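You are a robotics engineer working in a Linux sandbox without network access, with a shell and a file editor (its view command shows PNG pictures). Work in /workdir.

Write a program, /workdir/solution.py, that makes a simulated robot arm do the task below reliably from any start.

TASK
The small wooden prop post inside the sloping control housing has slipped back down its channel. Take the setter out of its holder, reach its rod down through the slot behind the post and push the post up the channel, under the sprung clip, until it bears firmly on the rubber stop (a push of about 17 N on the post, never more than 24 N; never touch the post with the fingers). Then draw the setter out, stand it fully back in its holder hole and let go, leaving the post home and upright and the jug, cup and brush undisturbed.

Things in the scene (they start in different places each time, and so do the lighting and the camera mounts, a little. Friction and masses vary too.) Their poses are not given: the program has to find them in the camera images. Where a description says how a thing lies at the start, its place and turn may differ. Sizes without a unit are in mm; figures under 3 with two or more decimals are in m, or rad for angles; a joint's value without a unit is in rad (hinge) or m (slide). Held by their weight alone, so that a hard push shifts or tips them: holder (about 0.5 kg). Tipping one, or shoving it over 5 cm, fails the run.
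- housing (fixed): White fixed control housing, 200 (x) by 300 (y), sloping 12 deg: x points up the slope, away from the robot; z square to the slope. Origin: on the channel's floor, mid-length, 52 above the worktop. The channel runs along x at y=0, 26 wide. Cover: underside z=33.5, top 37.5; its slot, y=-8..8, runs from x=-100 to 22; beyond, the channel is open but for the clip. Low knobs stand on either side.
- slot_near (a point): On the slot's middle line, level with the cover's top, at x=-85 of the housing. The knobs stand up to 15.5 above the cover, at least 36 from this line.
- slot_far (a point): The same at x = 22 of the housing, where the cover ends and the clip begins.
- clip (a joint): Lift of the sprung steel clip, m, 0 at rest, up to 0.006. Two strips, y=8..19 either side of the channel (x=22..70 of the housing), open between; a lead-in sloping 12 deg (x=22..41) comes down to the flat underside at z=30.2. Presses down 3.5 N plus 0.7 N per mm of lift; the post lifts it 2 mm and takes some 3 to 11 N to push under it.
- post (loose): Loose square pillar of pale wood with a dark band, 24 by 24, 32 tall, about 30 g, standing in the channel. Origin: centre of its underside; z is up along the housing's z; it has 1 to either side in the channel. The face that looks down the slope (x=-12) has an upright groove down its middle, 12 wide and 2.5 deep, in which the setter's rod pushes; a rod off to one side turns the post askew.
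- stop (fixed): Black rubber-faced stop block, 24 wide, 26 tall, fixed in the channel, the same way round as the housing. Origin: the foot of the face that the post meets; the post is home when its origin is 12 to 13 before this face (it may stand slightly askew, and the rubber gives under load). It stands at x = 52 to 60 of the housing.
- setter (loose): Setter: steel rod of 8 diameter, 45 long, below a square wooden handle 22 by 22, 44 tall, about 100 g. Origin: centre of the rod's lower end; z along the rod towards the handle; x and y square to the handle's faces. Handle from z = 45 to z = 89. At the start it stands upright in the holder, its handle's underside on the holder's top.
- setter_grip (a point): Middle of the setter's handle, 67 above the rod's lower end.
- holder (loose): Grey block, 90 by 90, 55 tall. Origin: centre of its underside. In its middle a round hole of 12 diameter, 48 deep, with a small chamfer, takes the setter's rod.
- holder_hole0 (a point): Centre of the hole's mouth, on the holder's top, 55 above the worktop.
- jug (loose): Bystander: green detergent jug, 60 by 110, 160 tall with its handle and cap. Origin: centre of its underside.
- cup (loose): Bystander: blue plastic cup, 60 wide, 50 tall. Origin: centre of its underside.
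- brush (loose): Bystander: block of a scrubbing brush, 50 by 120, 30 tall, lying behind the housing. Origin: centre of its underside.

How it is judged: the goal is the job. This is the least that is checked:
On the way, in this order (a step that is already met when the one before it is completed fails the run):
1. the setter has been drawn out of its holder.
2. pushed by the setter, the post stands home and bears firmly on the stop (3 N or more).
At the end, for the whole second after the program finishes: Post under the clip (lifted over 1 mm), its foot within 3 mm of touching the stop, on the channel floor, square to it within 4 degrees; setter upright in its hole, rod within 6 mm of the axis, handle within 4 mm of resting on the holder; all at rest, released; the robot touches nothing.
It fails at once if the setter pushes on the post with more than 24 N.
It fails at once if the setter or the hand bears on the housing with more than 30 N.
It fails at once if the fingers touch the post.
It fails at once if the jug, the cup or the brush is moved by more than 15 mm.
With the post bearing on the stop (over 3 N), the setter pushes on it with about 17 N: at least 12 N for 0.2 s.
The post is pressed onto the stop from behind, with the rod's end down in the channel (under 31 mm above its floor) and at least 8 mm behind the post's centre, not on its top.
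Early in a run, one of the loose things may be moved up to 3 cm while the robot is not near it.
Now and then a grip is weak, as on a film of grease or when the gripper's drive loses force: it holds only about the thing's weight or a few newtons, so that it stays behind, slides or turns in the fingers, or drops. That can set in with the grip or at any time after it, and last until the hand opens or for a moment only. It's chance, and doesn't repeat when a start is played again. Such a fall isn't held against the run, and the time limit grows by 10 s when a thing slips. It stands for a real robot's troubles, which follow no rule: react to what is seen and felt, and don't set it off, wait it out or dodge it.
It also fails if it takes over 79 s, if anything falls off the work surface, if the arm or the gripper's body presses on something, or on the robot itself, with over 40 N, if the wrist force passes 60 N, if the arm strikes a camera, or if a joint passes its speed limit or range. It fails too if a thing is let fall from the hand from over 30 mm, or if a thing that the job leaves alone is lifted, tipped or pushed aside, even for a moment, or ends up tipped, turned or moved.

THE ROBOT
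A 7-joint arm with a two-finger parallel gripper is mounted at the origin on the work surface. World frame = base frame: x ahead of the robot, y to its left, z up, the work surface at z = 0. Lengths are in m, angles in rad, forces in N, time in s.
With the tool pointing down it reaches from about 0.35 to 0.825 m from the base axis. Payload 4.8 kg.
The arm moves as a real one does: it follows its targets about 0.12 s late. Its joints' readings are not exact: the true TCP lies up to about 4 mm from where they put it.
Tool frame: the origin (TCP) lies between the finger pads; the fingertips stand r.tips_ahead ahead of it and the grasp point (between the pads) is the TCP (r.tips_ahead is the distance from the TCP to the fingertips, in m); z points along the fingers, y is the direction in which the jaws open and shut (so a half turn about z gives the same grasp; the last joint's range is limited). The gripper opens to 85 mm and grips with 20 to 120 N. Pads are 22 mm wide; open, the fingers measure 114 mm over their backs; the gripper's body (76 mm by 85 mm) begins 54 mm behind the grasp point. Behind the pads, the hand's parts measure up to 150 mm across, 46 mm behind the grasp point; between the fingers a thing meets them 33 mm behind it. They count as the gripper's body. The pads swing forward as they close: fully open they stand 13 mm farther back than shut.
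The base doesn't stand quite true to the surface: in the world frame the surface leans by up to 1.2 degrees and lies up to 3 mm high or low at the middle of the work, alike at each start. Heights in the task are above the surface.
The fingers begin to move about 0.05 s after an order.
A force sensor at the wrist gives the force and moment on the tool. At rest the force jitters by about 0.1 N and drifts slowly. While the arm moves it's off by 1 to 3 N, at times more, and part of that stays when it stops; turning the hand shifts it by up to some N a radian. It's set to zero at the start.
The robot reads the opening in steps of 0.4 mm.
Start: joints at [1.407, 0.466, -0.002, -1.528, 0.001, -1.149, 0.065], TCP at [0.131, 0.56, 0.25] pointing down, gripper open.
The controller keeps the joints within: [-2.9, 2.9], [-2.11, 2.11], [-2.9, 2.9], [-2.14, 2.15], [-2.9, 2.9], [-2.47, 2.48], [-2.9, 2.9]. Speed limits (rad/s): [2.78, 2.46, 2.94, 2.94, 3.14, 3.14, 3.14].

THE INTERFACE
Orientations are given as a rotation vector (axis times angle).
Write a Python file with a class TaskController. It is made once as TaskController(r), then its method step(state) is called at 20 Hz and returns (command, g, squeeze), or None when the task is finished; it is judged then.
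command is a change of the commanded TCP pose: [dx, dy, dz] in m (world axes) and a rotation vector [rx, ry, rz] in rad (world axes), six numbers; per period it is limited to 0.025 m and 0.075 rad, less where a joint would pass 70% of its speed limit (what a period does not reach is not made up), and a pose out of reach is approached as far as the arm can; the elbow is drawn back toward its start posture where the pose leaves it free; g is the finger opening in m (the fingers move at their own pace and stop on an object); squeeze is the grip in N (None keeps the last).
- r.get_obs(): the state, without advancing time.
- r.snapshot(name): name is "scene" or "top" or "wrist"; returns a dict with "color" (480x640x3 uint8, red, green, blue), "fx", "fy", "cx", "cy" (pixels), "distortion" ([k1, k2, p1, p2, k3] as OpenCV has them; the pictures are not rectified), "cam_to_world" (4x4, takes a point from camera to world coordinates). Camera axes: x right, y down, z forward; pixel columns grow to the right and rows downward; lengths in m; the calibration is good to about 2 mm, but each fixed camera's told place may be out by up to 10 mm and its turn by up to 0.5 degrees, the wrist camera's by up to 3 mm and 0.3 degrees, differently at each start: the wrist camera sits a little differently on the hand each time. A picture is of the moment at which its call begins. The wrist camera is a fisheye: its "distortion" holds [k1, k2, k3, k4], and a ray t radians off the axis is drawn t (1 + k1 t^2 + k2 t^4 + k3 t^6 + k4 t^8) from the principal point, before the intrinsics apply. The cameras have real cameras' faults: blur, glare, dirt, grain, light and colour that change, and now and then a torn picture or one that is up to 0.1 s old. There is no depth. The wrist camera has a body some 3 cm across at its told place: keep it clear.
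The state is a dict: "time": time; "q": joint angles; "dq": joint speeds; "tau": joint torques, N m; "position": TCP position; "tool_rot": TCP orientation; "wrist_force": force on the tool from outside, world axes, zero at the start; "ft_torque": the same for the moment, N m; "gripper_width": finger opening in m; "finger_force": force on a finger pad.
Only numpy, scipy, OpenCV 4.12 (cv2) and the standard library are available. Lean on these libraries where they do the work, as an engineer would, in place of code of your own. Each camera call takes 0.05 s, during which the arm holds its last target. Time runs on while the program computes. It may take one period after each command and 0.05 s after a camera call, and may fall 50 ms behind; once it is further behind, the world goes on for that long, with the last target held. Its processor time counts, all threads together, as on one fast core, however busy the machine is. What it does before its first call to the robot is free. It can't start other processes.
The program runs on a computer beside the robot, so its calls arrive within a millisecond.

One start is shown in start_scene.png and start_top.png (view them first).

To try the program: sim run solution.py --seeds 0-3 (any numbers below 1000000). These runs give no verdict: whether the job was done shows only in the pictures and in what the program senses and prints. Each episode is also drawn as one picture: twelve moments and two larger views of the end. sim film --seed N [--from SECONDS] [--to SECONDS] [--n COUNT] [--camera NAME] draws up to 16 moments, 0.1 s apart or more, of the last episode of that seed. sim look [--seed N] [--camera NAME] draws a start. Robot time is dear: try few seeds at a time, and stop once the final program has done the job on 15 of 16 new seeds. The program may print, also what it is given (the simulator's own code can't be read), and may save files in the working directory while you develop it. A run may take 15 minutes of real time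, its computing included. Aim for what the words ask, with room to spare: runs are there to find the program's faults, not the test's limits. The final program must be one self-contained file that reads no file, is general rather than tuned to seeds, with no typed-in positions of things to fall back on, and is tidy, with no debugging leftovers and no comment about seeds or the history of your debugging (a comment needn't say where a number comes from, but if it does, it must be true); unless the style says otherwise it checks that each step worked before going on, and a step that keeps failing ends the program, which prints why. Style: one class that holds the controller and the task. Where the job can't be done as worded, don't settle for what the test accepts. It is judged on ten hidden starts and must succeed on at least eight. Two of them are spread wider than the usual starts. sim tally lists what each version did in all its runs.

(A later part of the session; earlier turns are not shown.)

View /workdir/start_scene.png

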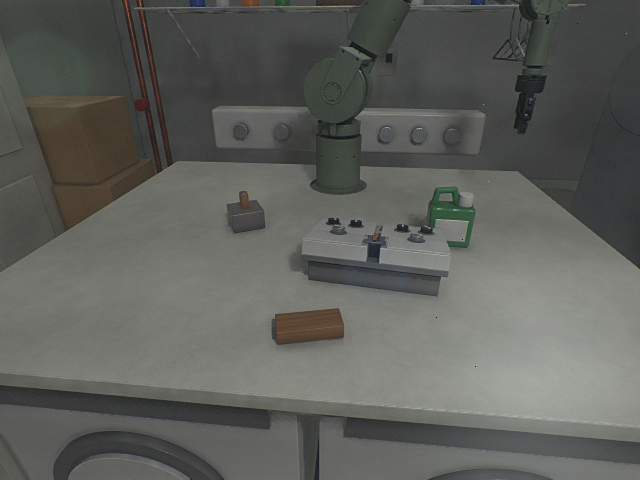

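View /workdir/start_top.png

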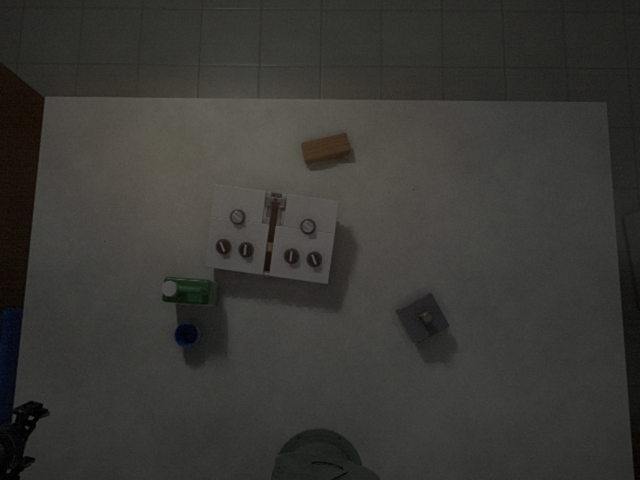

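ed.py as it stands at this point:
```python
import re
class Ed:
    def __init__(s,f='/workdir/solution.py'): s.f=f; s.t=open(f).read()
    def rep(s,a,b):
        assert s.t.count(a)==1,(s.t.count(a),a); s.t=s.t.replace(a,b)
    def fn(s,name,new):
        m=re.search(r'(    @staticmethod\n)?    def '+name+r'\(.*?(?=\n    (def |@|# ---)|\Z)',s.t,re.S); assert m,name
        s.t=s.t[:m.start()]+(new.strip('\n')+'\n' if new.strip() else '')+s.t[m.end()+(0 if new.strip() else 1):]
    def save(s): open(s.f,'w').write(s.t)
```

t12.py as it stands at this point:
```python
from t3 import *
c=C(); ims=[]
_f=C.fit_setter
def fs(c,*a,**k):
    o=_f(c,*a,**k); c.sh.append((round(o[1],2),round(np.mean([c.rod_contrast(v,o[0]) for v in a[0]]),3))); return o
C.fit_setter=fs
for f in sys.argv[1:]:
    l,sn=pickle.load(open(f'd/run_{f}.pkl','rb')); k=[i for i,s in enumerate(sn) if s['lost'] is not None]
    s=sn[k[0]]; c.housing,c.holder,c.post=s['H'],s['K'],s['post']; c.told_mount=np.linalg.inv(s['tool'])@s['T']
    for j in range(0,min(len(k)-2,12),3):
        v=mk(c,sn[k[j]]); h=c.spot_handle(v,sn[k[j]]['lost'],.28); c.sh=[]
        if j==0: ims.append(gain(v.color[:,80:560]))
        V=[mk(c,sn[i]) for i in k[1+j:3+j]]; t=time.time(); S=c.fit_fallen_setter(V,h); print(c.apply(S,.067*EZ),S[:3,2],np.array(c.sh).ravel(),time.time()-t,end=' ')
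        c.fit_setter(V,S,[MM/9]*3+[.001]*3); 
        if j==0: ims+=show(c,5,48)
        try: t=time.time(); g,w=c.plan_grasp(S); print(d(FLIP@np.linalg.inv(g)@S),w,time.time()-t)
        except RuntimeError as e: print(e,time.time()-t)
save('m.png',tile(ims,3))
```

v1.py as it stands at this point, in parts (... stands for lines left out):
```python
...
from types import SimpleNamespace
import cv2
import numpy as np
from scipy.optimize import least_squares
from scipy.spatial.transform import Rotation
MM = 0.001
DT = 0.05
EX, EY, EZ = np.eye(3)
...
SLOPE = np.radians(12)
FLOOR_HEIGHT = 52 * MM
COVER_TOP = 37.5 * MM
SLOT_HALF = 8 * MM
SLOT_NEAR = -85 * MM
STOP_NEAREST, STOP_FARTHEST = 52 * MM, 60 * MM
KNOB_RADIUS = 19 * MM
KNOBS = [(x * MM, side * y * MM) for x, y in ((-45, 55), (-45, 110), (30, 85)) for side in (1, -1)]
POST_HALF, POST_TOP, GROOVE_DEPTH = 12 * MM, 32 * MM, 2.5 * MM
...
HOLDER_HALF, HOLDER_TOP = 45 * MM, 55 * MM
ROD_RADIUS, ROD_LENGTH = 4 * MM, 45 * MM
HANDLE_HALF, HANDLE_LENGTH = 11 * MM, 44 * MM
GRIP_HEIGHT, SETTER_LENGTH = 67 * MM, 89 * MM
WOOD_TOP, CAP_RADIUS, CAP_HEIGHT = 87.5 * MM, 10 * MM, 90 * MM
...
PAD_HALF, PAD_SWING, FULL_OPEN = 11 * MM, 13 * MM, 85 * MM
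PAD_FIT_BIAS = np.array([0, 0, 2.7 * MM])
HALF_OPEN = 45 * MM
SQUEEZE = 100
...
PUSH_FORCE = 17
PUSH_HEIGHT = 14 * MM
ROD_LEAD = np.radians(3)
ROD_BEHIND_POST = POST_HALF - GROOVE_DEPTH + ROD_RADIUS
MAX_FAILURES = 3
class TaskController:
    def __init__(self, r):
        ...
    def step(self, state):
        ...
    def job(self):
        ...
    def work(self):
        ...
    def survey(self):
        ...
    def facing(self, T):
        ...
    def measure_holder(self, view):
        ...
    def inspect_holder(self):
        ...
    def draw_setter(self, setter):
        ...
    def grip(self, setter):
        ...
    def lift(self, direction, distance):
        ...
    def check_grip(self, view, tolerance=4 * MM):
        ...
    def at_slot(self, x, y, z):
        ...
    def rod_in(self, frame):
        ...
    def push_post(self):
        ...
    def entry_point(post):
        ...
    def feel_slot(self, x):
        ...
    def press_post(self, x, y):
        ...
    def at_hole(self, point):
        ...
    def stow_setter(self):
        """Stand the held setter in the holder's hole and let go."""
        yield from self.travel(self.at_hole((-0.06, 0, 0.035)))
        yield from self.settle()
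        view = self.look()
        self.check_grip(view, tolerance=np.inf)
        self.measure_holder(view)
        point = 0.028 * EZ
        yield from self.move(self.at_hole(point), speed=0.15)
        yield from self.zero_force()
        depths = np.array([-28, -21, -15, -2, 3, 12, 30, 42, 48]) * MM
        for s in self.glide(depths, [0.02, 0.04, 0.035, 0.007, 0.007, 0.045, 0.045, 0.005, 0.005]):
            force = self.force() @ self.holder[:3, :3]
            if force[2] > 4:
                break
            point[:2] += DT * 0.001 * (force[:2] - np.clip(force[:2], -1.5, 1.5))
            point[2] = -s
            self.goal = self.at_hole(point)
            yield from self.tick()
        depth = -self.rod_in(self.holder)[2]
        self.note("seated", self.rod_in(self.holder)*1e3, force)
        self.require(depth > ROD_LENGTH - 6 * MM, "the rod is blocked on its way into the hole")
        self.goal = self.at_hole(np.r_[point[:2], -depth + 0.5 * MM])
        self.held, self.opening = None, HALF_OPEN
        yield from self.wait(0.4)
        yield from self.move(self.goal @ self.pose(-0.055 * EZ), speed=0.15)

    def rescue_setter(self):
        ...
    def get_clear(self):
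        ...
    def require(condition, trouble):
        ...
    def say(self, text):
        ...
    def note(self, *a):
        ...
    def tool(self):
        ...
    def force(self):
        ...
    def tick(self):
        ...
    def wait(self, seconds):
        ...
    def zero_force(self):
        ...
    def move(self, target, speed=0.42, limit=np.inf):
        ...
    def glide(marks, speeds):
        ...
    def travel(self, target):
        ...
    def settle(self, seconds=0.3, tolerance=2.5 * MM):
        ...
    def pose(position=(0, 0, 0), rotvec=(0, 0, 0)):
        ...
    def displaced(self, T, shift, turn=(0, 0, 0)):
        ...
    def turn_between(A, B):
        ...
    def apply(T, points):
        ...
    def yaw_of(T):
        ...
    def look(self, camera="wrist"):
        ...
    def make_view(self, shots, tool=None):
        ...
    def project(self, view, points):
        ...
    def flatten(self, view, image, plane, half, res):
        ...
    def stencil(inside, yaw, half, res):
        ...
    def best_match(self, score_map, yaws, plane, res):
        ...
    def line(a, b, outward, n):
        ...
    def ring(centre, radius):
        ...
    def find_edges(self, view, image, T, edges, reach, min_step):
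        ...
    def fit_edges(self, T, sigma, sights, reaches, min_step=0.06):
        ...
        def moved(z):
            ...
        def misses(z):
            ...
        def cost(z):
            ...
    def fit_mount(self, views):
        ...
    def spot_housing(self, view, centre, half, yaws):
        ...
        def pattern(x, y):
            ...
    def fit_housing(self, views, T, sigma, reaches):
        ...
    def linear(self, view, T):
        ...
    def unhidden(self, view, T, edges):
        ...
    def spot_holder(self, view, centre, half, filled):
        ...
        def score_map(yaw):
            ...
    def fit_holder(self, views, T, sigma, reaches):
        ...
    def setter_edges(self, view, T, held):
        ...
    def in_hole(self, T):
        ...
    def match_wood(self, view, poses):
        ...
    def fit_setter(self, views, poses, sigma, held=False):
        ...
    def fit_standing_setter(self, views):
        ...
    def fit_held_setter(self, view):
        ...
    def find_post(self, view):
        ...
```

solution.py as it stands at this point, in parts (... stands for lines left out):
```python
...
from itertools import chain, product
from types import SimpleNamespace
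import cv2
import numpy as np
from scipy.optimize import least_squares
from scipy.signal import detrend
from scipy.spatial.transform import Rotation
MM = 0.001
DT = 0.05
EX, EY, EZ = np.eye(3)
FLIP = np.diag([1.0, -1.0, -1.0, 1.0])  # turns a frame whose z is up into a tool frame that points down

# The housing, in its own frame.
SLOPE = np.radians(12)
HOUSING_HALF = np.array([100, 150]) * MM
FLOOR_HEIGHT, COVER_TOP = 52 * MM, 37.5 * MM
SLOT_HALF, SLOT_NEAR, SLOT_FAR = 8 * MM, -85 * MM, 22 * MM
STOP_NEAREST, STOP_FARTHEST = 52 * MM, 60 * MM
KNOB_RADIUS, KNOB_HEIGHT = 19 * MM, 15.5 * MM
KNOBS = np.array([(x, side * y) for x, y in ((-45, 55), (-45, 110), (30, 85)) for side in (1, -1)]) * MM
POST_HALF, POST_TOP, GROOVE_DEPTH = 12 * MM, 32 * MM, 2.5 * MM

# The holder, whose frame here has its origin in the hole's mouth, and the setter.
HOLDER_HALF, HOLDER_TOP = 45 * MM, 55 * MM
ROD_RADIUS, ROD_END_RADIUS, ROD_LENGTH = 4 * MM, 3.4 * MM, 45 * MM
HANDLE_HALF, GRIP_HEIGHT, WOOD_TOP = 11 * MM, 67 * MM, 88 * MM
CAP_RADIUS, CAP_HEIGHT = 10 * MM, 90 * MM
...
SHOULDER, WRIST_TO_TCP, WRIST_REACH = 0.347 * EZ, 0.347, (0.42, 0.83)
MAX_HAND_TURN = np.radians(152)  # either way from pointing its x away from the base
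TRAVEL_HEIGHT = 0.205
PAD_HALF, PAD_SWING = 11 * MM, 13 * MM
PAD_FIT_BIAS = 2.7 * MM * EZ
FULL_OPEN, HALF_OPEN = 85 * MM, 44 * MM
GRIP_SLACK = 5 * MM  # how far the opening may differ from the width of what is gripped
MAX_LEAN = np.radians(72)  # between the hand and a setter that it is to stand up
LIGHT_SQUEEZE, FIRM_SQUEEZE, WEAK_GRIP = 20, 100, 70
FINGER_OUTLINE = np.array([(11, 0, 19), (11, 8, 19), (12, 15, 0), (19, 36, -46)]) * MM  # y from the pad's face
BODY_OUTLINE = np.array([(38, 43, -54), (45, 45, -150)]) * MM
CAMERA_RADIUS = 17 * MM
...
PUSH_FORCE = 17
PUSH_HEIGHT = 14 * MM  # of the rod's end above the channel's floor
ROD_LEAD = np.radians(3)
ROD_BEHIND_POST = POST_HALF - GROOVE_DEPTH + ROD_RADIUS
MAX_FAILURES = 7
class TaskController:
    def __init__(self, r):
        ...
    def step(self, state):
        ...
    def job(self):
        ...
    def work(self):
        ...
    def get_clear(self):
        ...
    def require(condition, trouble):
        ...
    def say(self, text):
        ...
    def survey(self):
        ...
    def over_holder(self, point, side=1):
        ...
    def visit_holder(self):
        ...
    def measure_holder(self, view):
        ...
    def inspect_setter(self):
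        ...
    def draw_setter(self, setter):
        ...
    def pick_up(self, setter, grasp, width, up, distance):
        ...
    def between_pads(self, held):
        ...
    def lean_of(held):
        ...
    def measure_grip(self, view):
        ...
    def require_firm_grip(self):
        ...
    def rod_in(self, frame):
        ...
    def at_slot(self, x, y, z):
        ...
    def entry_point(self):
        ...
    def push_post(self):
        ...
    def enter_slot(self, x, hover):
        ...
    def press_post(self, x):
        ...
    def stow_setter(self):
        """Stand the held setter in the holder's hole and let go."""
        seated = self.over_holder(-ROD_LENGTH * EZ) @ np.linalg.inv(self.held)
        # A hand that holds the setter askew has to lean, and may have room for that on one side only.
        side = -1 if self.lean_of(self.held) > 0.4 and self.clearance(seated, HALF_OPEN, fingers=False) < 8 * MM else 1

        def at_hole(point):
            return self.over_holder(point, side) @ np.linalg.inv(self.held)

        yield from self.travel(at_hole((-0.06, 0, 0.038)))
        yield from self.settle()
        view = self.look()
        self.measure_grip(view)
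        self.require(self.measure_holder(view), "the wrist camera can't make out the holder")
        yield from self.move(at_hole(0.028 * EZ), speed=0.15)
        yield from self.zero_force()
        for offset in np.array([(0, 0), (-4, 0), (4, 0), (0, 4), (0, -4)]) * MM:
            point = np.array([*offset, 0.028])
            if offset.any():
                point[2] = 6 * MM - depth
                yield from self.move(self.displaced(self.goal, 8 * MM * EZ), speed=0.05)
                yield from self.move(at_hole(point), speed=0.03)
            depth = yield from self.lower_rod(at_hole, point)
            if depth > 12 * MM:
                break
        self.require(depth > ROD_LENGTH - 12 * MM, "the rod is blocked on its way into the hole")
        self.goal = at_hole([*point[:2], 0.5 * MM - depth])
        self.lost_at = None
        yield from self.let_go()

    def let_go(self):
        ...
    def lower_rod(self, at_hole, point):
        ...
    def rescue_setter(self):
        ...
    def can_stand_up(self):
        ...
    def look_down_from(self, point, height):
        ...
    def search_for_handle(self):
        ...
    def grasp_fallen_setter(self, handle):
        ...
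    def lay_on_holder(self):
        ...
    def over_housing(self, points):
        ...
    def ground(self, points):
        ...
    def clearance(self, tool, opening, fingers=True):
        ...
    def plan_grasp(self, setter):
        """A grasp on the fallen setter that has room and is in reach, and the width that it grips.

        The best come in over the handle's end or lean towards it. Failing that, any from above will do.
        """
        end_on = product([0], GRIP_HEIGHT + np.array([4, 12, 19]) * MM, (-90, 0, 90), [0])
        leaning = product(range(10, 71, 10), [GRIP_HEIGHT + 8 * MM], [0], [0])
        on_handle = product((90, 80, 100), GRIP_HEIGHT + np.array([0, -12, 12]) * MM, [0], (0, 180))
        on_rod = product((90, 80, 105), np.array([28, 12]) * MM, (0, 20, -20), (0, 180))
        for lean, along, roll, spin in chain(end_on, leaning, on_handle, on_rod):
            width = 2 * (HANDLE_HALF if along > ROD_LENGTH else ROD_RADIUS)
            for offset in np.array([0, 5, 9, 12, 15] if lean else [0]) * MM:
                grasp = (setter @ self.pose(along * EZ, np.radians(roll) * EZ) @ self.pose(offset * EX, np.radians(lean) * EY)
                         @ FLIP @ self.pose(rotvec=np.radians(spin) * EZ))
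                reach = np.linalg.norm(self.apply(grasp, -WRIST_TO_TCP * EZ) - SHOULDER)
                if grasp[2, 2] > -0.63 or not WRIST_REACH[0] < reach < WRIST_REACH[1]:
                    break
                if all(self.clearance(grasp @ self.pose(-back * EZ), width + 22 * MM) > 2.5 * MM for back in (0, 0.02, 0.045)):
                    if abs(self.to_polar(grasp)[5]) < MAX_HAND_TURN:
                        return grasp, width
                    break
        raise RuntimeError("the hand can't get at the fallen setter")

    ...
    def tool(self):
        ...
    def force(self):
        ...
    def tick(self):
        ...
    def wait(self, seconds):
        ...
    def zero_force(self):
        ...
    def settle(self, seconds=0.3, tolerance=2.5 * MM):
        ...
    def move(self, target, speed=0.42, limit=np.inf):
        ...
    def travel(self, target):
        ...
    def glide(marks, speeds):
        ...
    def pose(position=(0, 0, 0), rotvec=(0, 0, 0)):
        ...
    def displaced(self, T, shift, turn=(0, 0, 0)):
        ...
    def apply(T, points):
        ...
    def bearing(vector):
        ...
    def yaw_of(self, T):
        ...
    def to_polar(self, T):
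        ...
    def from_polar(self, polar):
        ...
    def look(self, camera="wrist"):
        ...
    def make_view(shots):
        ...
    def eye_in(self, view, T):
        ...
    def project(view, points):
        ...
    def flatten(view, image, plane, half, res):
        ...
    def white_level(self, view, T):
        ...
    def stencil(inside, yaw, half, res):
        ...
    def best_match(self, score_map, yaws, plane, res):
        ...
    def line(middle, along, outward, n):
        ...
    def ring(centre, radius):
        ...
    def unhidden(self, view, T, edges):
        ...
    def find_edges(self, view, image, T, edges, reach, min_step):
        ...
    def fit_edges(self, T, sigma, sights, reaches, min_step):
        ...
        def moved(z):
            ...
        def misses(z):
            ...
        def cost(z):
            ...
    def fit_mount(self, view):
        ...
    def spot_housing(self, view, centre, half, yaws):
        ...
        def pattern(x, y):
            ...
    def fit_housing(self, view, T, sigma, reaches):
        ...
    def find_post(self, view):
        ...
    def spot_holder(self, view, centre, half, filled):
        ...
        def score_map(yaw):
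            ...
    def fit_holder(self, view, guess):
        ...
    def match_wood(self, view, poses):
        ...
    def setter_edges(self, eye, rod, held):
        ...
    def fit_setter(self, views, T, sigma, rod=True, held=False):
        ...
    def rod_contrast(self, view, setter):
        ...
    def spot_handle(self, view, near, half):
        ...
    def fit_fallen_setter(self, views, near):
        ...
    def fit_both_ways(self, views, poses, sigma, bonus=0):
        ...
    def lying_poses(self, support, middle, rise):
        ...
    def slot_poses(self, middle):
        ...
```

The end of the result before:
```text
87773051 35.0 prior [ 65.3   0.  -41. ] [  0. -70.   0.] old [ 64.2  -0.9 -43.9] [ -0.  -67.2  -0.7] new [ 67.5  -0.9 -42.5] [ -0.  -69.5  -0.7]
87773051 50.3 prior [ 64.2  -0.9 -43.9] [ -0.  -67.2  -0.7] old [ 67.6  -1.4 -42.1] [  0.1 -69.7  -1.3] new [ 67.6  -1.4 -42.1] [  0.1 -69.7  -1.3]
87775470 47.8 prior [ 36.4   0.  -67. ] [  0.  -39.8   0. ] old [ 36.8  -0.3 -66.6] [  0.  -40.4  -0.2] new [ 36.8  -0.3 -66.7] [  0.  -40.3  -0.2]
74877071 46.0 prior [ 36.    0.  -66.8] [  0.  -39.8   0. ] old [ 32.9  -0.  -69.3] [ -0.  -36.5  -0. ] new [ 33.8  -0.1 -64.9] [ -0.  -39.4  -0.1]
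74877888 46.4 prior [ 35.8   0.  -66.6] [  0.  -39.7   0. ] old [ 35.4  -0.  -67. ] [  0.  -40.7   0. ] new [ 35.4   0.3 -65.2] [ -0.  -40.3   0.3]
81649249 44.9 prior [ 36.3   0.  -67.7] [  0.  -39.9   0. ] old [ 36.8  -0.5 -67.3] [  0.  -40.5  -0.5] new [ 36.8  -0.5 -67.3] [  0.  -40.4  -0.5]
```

```bash
cd /workdir && awk 'length>120{print FILENAME":"FNR": "length": "$0}' solution.py; python3 - <<'X'
import re,ast
t=open('/workdir/solution.py').read()
for n in set(re.findall(r'\b[A-Z][A-Z_]+\b',t)):
    if len(re.findall(r'\b'+n+r'\b',t))==1 and re.search(r'^[A-Z_, ]*\b'+n+r'\b.*=',t,re.M): print('unused',n)
for n in re.findall(r'def (\w+)',t):
    if len(re.findall(r'\b'+n+r'\b',t))==1: print('unused fn',n)
X
python3 -m pyflakes solution.py 2>&1 | head; wc -l solution.py; sed -n 205,285p solution.py
```

```text
solution.py:334: 125:         heights = np.r_[hover, hover - 7 * MM, COVER_TOP + np.array([16, 2, -2, -8]) * MM, PUSH_HEIGHT + 8 * MM, PUSH_HEIGHT]
solution.py:370: 124:         self.say(f"pressed with {push:.1f} N, the post's front at x = {(rod[0] + ROD_BEHIND_POST + POST_HALF) / MM:.1f} mm")
solution.py:501: 121:         height = points[:, 2] - on_holder[:, 2] - HOLDER_TOP * (abs(on_holder[:, :2]).max(axis=1) > HOLDER_HALF + 4 * MM)
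solution.py:528: 126:                 grasp = (setter @ self.pose(along * EZ, np.radians(roll) * EZ) @ self.pose(offset * EX, np.radians(lean) * EY)
solution.py:533: 127:                 if all(self.clearance(grasp @ self.pose(-back * EZ), width + 22 * MM) > 2.5 * MM for back in (0, 0.02, 0.045)):
solution.py:799: 123:         seen, share = self.fit_edges(view.tool, [2 * MM] * 3 + [0] * 3, [(view, image, np.vstack(edges))], (6, 3, 2), 0.06)
solution.py:969: 126:                 found.append((np.percentile(wood[labels == k], 75) - 0.5 * np.linalg.norm((path[hit] - near)[:2]), path[hit]))
solution.py:1014: 124:         return [base @ self.pose(rotvec=yaw * EZ) @ self.pose(rotvec=(rise - np.pi / 2) * EY) @ self.pose(-GRIP_HEIGHT * EZ)
unused SLOT_FAR
unused fn __init__
solution.py:394:37: undefined name 'depth'
1026 solution.py
        scores = self.match_wood(view, poses)
        if scores.max() < 0.65:
            self.lost_at = self.holder[:3, 3]
            raise RuntimeError("the setter isn't standing in its holder")
        return self.fit_setter([view], poses[np.argmax(scores)], [MM, MM, 0, 0, 0, 0.02], rod=False)[0]

    # ------------------------------------------------------ holding the setter

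    def draw_setter(self, setter):
        """Grip the standing setter by its handle and draw it out of the hole."""
        grasp, self.doubt = setter @ self.pose((GRIP_HEIGHT + 2 * MM) * EZ) @ FLIP, 3 * MM
        yield from self.pick_up(setter, grasp, 2 * HANDLE_HALF, setter[:3, 2], 0.115)
        yield from self.settle(0.2)
        self.require(self.measure_grip(self.look()) < 7 * MM, "the setter has slipped in the fingers")
        self.require_firm_grip()

    def pick_up(self, setter, grasp, width, up, distance):
        """Move in to the grasp, close on a part of the setter that has the given width, and lift.

        The pads swing forward as they tighten, so the grip is light until the setter is off its support. The lift
        starts slowly because the shoulder sticks for a moment when it reverses, which pulls the hand off its line.
        """
        self.gripped, self.opening = width, width + 22 * MM
        yield from self.zero_force()
        yield from self.move(grasp, speed=0.08, limit=10)
        self.opening = width + 12 * MM
        yield from self.settle(0.25, MM)
        self.opening, self.squeeze = 0, LIGHT_SQUEEZE
        for s in self.glide([0, 0.006, 0.02, 0.05, distance - 0.025, distance], [0.008, 0.012, 0.07, 0.1, 0.16, 0.025]):
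            self.goal = self.displaced(grasp, s * up)
            yield from self.tick()
            if self.held is None and self.state["gripper_width"] < width + GRIP_SLACK:
                self.held = self.between_pads(np.linalg.inv(self.tool()) @ setter)
            if (self.state["position"] - grasp[:3, 3]) @ up > MM or s > 6 * MM:
                self.squeeze = min(self.squeeze + 20, FIRM_SQUEEZE)
            if self.force() @ up > 30:
                yield from self.let_go()
                raise RuntimeError("the pads ride up on the setter")
            self.require(self.held is not None or s < 8 * MM, "the fingers don't close on the setter")
            self.require(self.force() @ up > -10, "the setter is caught")
            if 0.015 < s < 0.04 and self.state["finger_force"] < WEAK_GRIP:
                yield from self.move(self.displaced(grasp, 3 * MM * up), speed=0.06)
                yield from self.let_go()
                raise RuntimeError("the grip is weak, so the setter has been put back")

    def between_pads(self, held):
        """The pose in which closing the jaws leaves a setter: midway between the pads and square to them."""
        middle = self.apply(held, GRIP_HEIGHT * EZ)
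        return self.pose(middle * [1, 0, 1], self.lean_of(held) * EY) @ FLIP @ self.pose(-GRIP_HEIGHT * EZ)

    @staticmethod
    def lean_of(held):
        """The angle by which the rod points away from the fingers' direction, towards the camera's side."""
        return np.arctan2(-held[0, 2], -held[2, 2])

    def measure_grip(self, view):
        """Update how the setter lies in the hand; returns how far the rod's end has moved."""
        known = view.tool @ self.held
        fits = [self.fit_setter([view], known, [0.2 * MM, 0, 3 * MM, 0.005, 0.08, 0], held=True)]
        # It may have slid and turned in the plane of the pads, and then hang askew between them.
        poses = [view.tool @ self.pose(rotvec=turn * EY) @ self.held @ self.pose(-slide * EZ)
                 for slide in np.arange(-12, 33, 3) * MM for turn in np.radians(np.arange(-32, 33, 4))]
        slipped = poses[np.argmax(self.match_wood(view, poses))] @ self.pose(CAP_HEIGHT * EZ)
        fits += [self.fit_setter([view], slipped @ self.pose(rotvec=tilt * EX) @ self.pose(-CAP_HEIGHT * EZ),
                                 [0.5 * MM, 0.5 * MM, 3 * MM, 0.03, 0.08, 0], held=True)
                 for tilt in np.radians([0, 3, -3, 6, -6, 9, -9])]
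        merit = self.match_wood(view, [fit[0] for fit in fits]) + [fit[1] for fit in fits]
        merit[0] += 0.2
        setter = fits[np.argmax(merit)][0]
        if self.lean_of(self.held) < 0.4:  # the camera looks nearly along the setter, and so judges a slide poorly
            if np.linalg.norm(setter[:3, 3] - known[:3, 3]) < 3.5 * MM:
                setter, _ = self.fit_setter([view], known, [0.5 * MM, 0, 0, 0.005, 0.05, 0], held=True)
            else:
                self.doubt = 8 * MM
        self.held = np.linalg.inv(view.tool) @ setter
        return np.linalg.norm(setter[:3, 3] - known[:3, 3])

    def require_firm_grip(self):
        self.require(self.state["finger_force"] > WEAK_GRIP, "the grip has gone weak")
        self.require(self.state["gripper_width"] < self.gripped + GRIP_SLACK, "the setter is turning in the fingers")
```

```bash
cd /workdir && cat > e7.py <<'X'
from ed import Ed
e=Ed()
e.rep("SLOT_HALF, SLOT_NEAR, SLOT_FAR = 8 * MM, -85 * MM, 22 * MM","SLOT_HALF, SLOT_NEAR = 8 * MM, -85 * MM")
e.rep("""        heights = np.r_[hover, hover - 7 * MM, COVER_TOP + np.array([16, 2, -2, -8]) * MM, PUSH_HEIGHT + 8 * MM, PUSH_HEIGHT]
""","""        at_cover = COVER_TOP + np.array([16, 2, -2, -8]) * MM
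        heights = np.r_[hover, hover - 7 * MM, at_cover, PUSH_HEIGHT + 8 * MM, PUSH_HEIGHT]
""")
e.rep("""        self.say(f"pressed with {push:.1f} N, the post's front at x = {(rod[0] + ROD_BEHIND_POST + POST_HALF) / MM:.1f} mm")
""","""        front = rod[0] + ROD_BEHIND_POST + POST_HALF
        self.say(f"pressed with {push:.1f} N, the post's front at x = {front / MM:.1f} mm")
""")
e.rep("""        height = points[:, 2] - on_holder[:, 2] - HOLDER_TOP * (abs(on_holder[:, :2]).max(axis=1) > HOLDER_HALF + 4 * MM)
""","""        beside = abs(on_holder[:, :2]).max(axis=1) > HOLDER_HALF + 4 * MM
        height = points[:, 2] - on_holder[:, 2] - HOLDER_TOP * beside
""")
e.rep("""            for offset in np.array([0, 5, 9, 12, 15] if lean else [0]) * MM:
                grasp = (setter @ self.pose(along * EZ, np.radians(roll) * EZ) @ self.pose(offset * EX, np.radians(lean) * EY)
                         @ FLIP @ self.pose(rotvec=np.radians(spin) * EZ))
""","""            station = setter @ self.pose(along * EZ, np.radians(roll) * EZ)
            turned = FLIP @ self.pose(rotvec=np.radians(spin) * EZ)
            for offset in np.array([0, 5, 9, 12, 15] if lean else [0]) * MM:
                grasp = station @ self.pose(offset * EX, np.radians(lean) * EY) @ turned
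""")
e.rep("""                if all(self.clearance(grasp @ self.pose(-back * EZ), width + 22 * MM) > 2.5 * MM for back in (0, 0.02, 0.045)):
""","""                way_in = [grasp @ self.pose(-back * EZ) for back in (0, 0.02, 0.045)]
                if all(self.clearance(tool, width + 22 * MM) > 2.5 * MM for tool in way_in):
""")
e.rep("""        seen, share = self.fit_edges(view.tool, [2 * MM] * 3 + [0] * 3, [(view, image, np.vstack(edges))], (6, 3, 2), 0.06)
""","""        sight = (view, image, np.vstack(edges))
        seen, share = self.fit_edges(view.tool, [2 * MM] * 3 + [0] * 3, [sight], (6, 3, 2), 0.06)
""")
e.rep("""                found.append((np.percentile(wood[labels == k], 75) - 0.5 * np.linalg.norm((path[hit] - near)[:2]), path[hit]))
""","""                merit = np.percentile(wood[labels == k], 75) - 0.5 * np.linalg.norm((path[hit] - near)[:2])
                found.append((merit, path[hit]))
""")
e.rep("""        return [base @ self.pose(rotvec=yaw * EZ) @ self.pose(rotvec=(rise - np.pi / 2) * EY) @ self.pose(-GRIP_HEIGHT * EZ)
                for yaw in np.radians(np.arange(0, 360, 6))]
""","""        lying = self.pose(rotvec=(rise - np.pi / 2) * EY) @ self.pose(-GRIP_HEIGHT * EZ)
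        return [base @ self.pose(rotvec=yaw * EZ) @ lying for yaw in np.radians(np.arange(0, 360, 6))]
""")
e.rep("""        for offset in np.array([(0, 0), (-4, 0), (4, 0), (0, 4), (0, -4)]) * MM:
            point = np.array([*offset, 0.028])
            if offset.any():
                point[2] = 6 * MM - depth
                yield from self.move(self.displaced(self.goal, 8 * MM * EZ), speed=0.05)
                yield from self.move(at_hole(point), speed=0.03)
            depth = yield from self.lower_rod(at_hole, point)
            if depth > 12 * MM:
                break
""","""        point = 0.028 * EZ
        depth = yield from self.lower_rod(at_hole, point)
        for offset in np.array([(-4, 0), (4, 0), (0, 4), (0, -4)]) * MM:  # if the rod has landed beside the hole
            if depth > 12 * MM:
                break
            point = np.array([*offset, 6 * MM - depth])
            yield from self.move(self.displaced(self.goal, 8 * MM * EZ), speed=0.05)
            yield from self.move(at_hole(point), speed=0.03)
            depth = yield from self.lower_rod(at_hole, point)
""")
e.rep("""        self.goal = at_hole([*point[:2], 0.5 * MM - depth])
""","""        self.say(f"the rod is {depth / MM:.1f} mm down the hole")
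        self.goal = at_hole([*point[:2], 0.5 * MM - depth])
""")
e.save()
X
python3 e7.py; python3 -m pyflakes solution.py; awk 'length>120' solution.py; python3 t12.py 74877888 2>&1 | tail -2; sim run solution.py --seeds 100-103
```

```text
[0.4001 0.0037 0.0147] [-0.9496 -0.3135  0.0011] [0.63  0.006 0.64  0.337] 0.13227438926696777 (array([68.6,  0. , -3.1]), array([ 180.,  -80., -180.])) 0.022 0.012753963470458984
[0.5169 0.1857 0.0704] [-0.2882  0.9576  0.0052] [0.58  0.061 0.58  0.216] 0.13956332206726074 (array([ 36.7,  -0. , -67.1]), array([ -0., -40.,   0.])) 0.022 0.003947257995605469
seed 100: ran (38.06 s, 0.51 s of it while the program computed)
  peaks (forces smoothed over 0.04 s; joint_speed as a share of its limit): {'wrist_N': 19.17, 'joint_speed': 0.22}
  printed:
     24.6 s  pressed with 16.6 N, the post's front at x = 61.2 mm
     35.0 s  the rod is 43.7 mm down the hole
     36.6 s  done: the post is home and the setter stands in its holder
seed 101: ran (38.07 s, 0.57 s of it while the program computed)
  peaks (forces smoothed over 0.04 s; joint_speed as a share of its limit): {'wrist_N': 17.46, 'joint_speed': 0.19}
  printed:
     23.7 s  pressed with 16.7 N, the post's front at x = 55.6 mm
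     35.0 s  the rod is 44.9 mm down the hole
     36.6 s  done: the post is home and the setter stands in its holder
seed 102: ran (40.23 s, 0.48 s of it while the program computed)
  peaks (forces smoothed over 0.04 s; joint_speed as a share of its limit): {'wrist_N': 16.66, 'joint_speed': 0.3}
  printed:
     26.1 s  pressed with 16.4 N, the post's front at x = 59.1 mm
     37.1 s  the rod is 42.9 mm down the hole
     38.8 s  done: the post is home and the setter stands in its holder
seed 103: ran (38.56 s, 0.46 s of it while the program computed)
  peaks (forces smoothed over 0.04 s; joint_speed as a share of its limit): {'wrist_N': 16.38, 'joint_speed': 0.29}
  printed:
     24.9 s  pressed with 16.3 N, the post's front at x = 60.1 mm
     35.5 s  the rod is 45.6 mm down the hole
     37.1 s  done: the post is home and the setter stands in its holder
seed 100 drawn, picture: /workdir/pics/film_49_100.png
seed 101 drawn, picture: /workdir/pics/film_49_101.png
seed 102 drawn, picture: /workdir/pics/film_49_102.png
seed 103 drawn, picture: /workdir/pics/film_49_103.png
4 run
```

View /workdir/pics/film_49_100.png

View /workdir/pics/film_49_102.png

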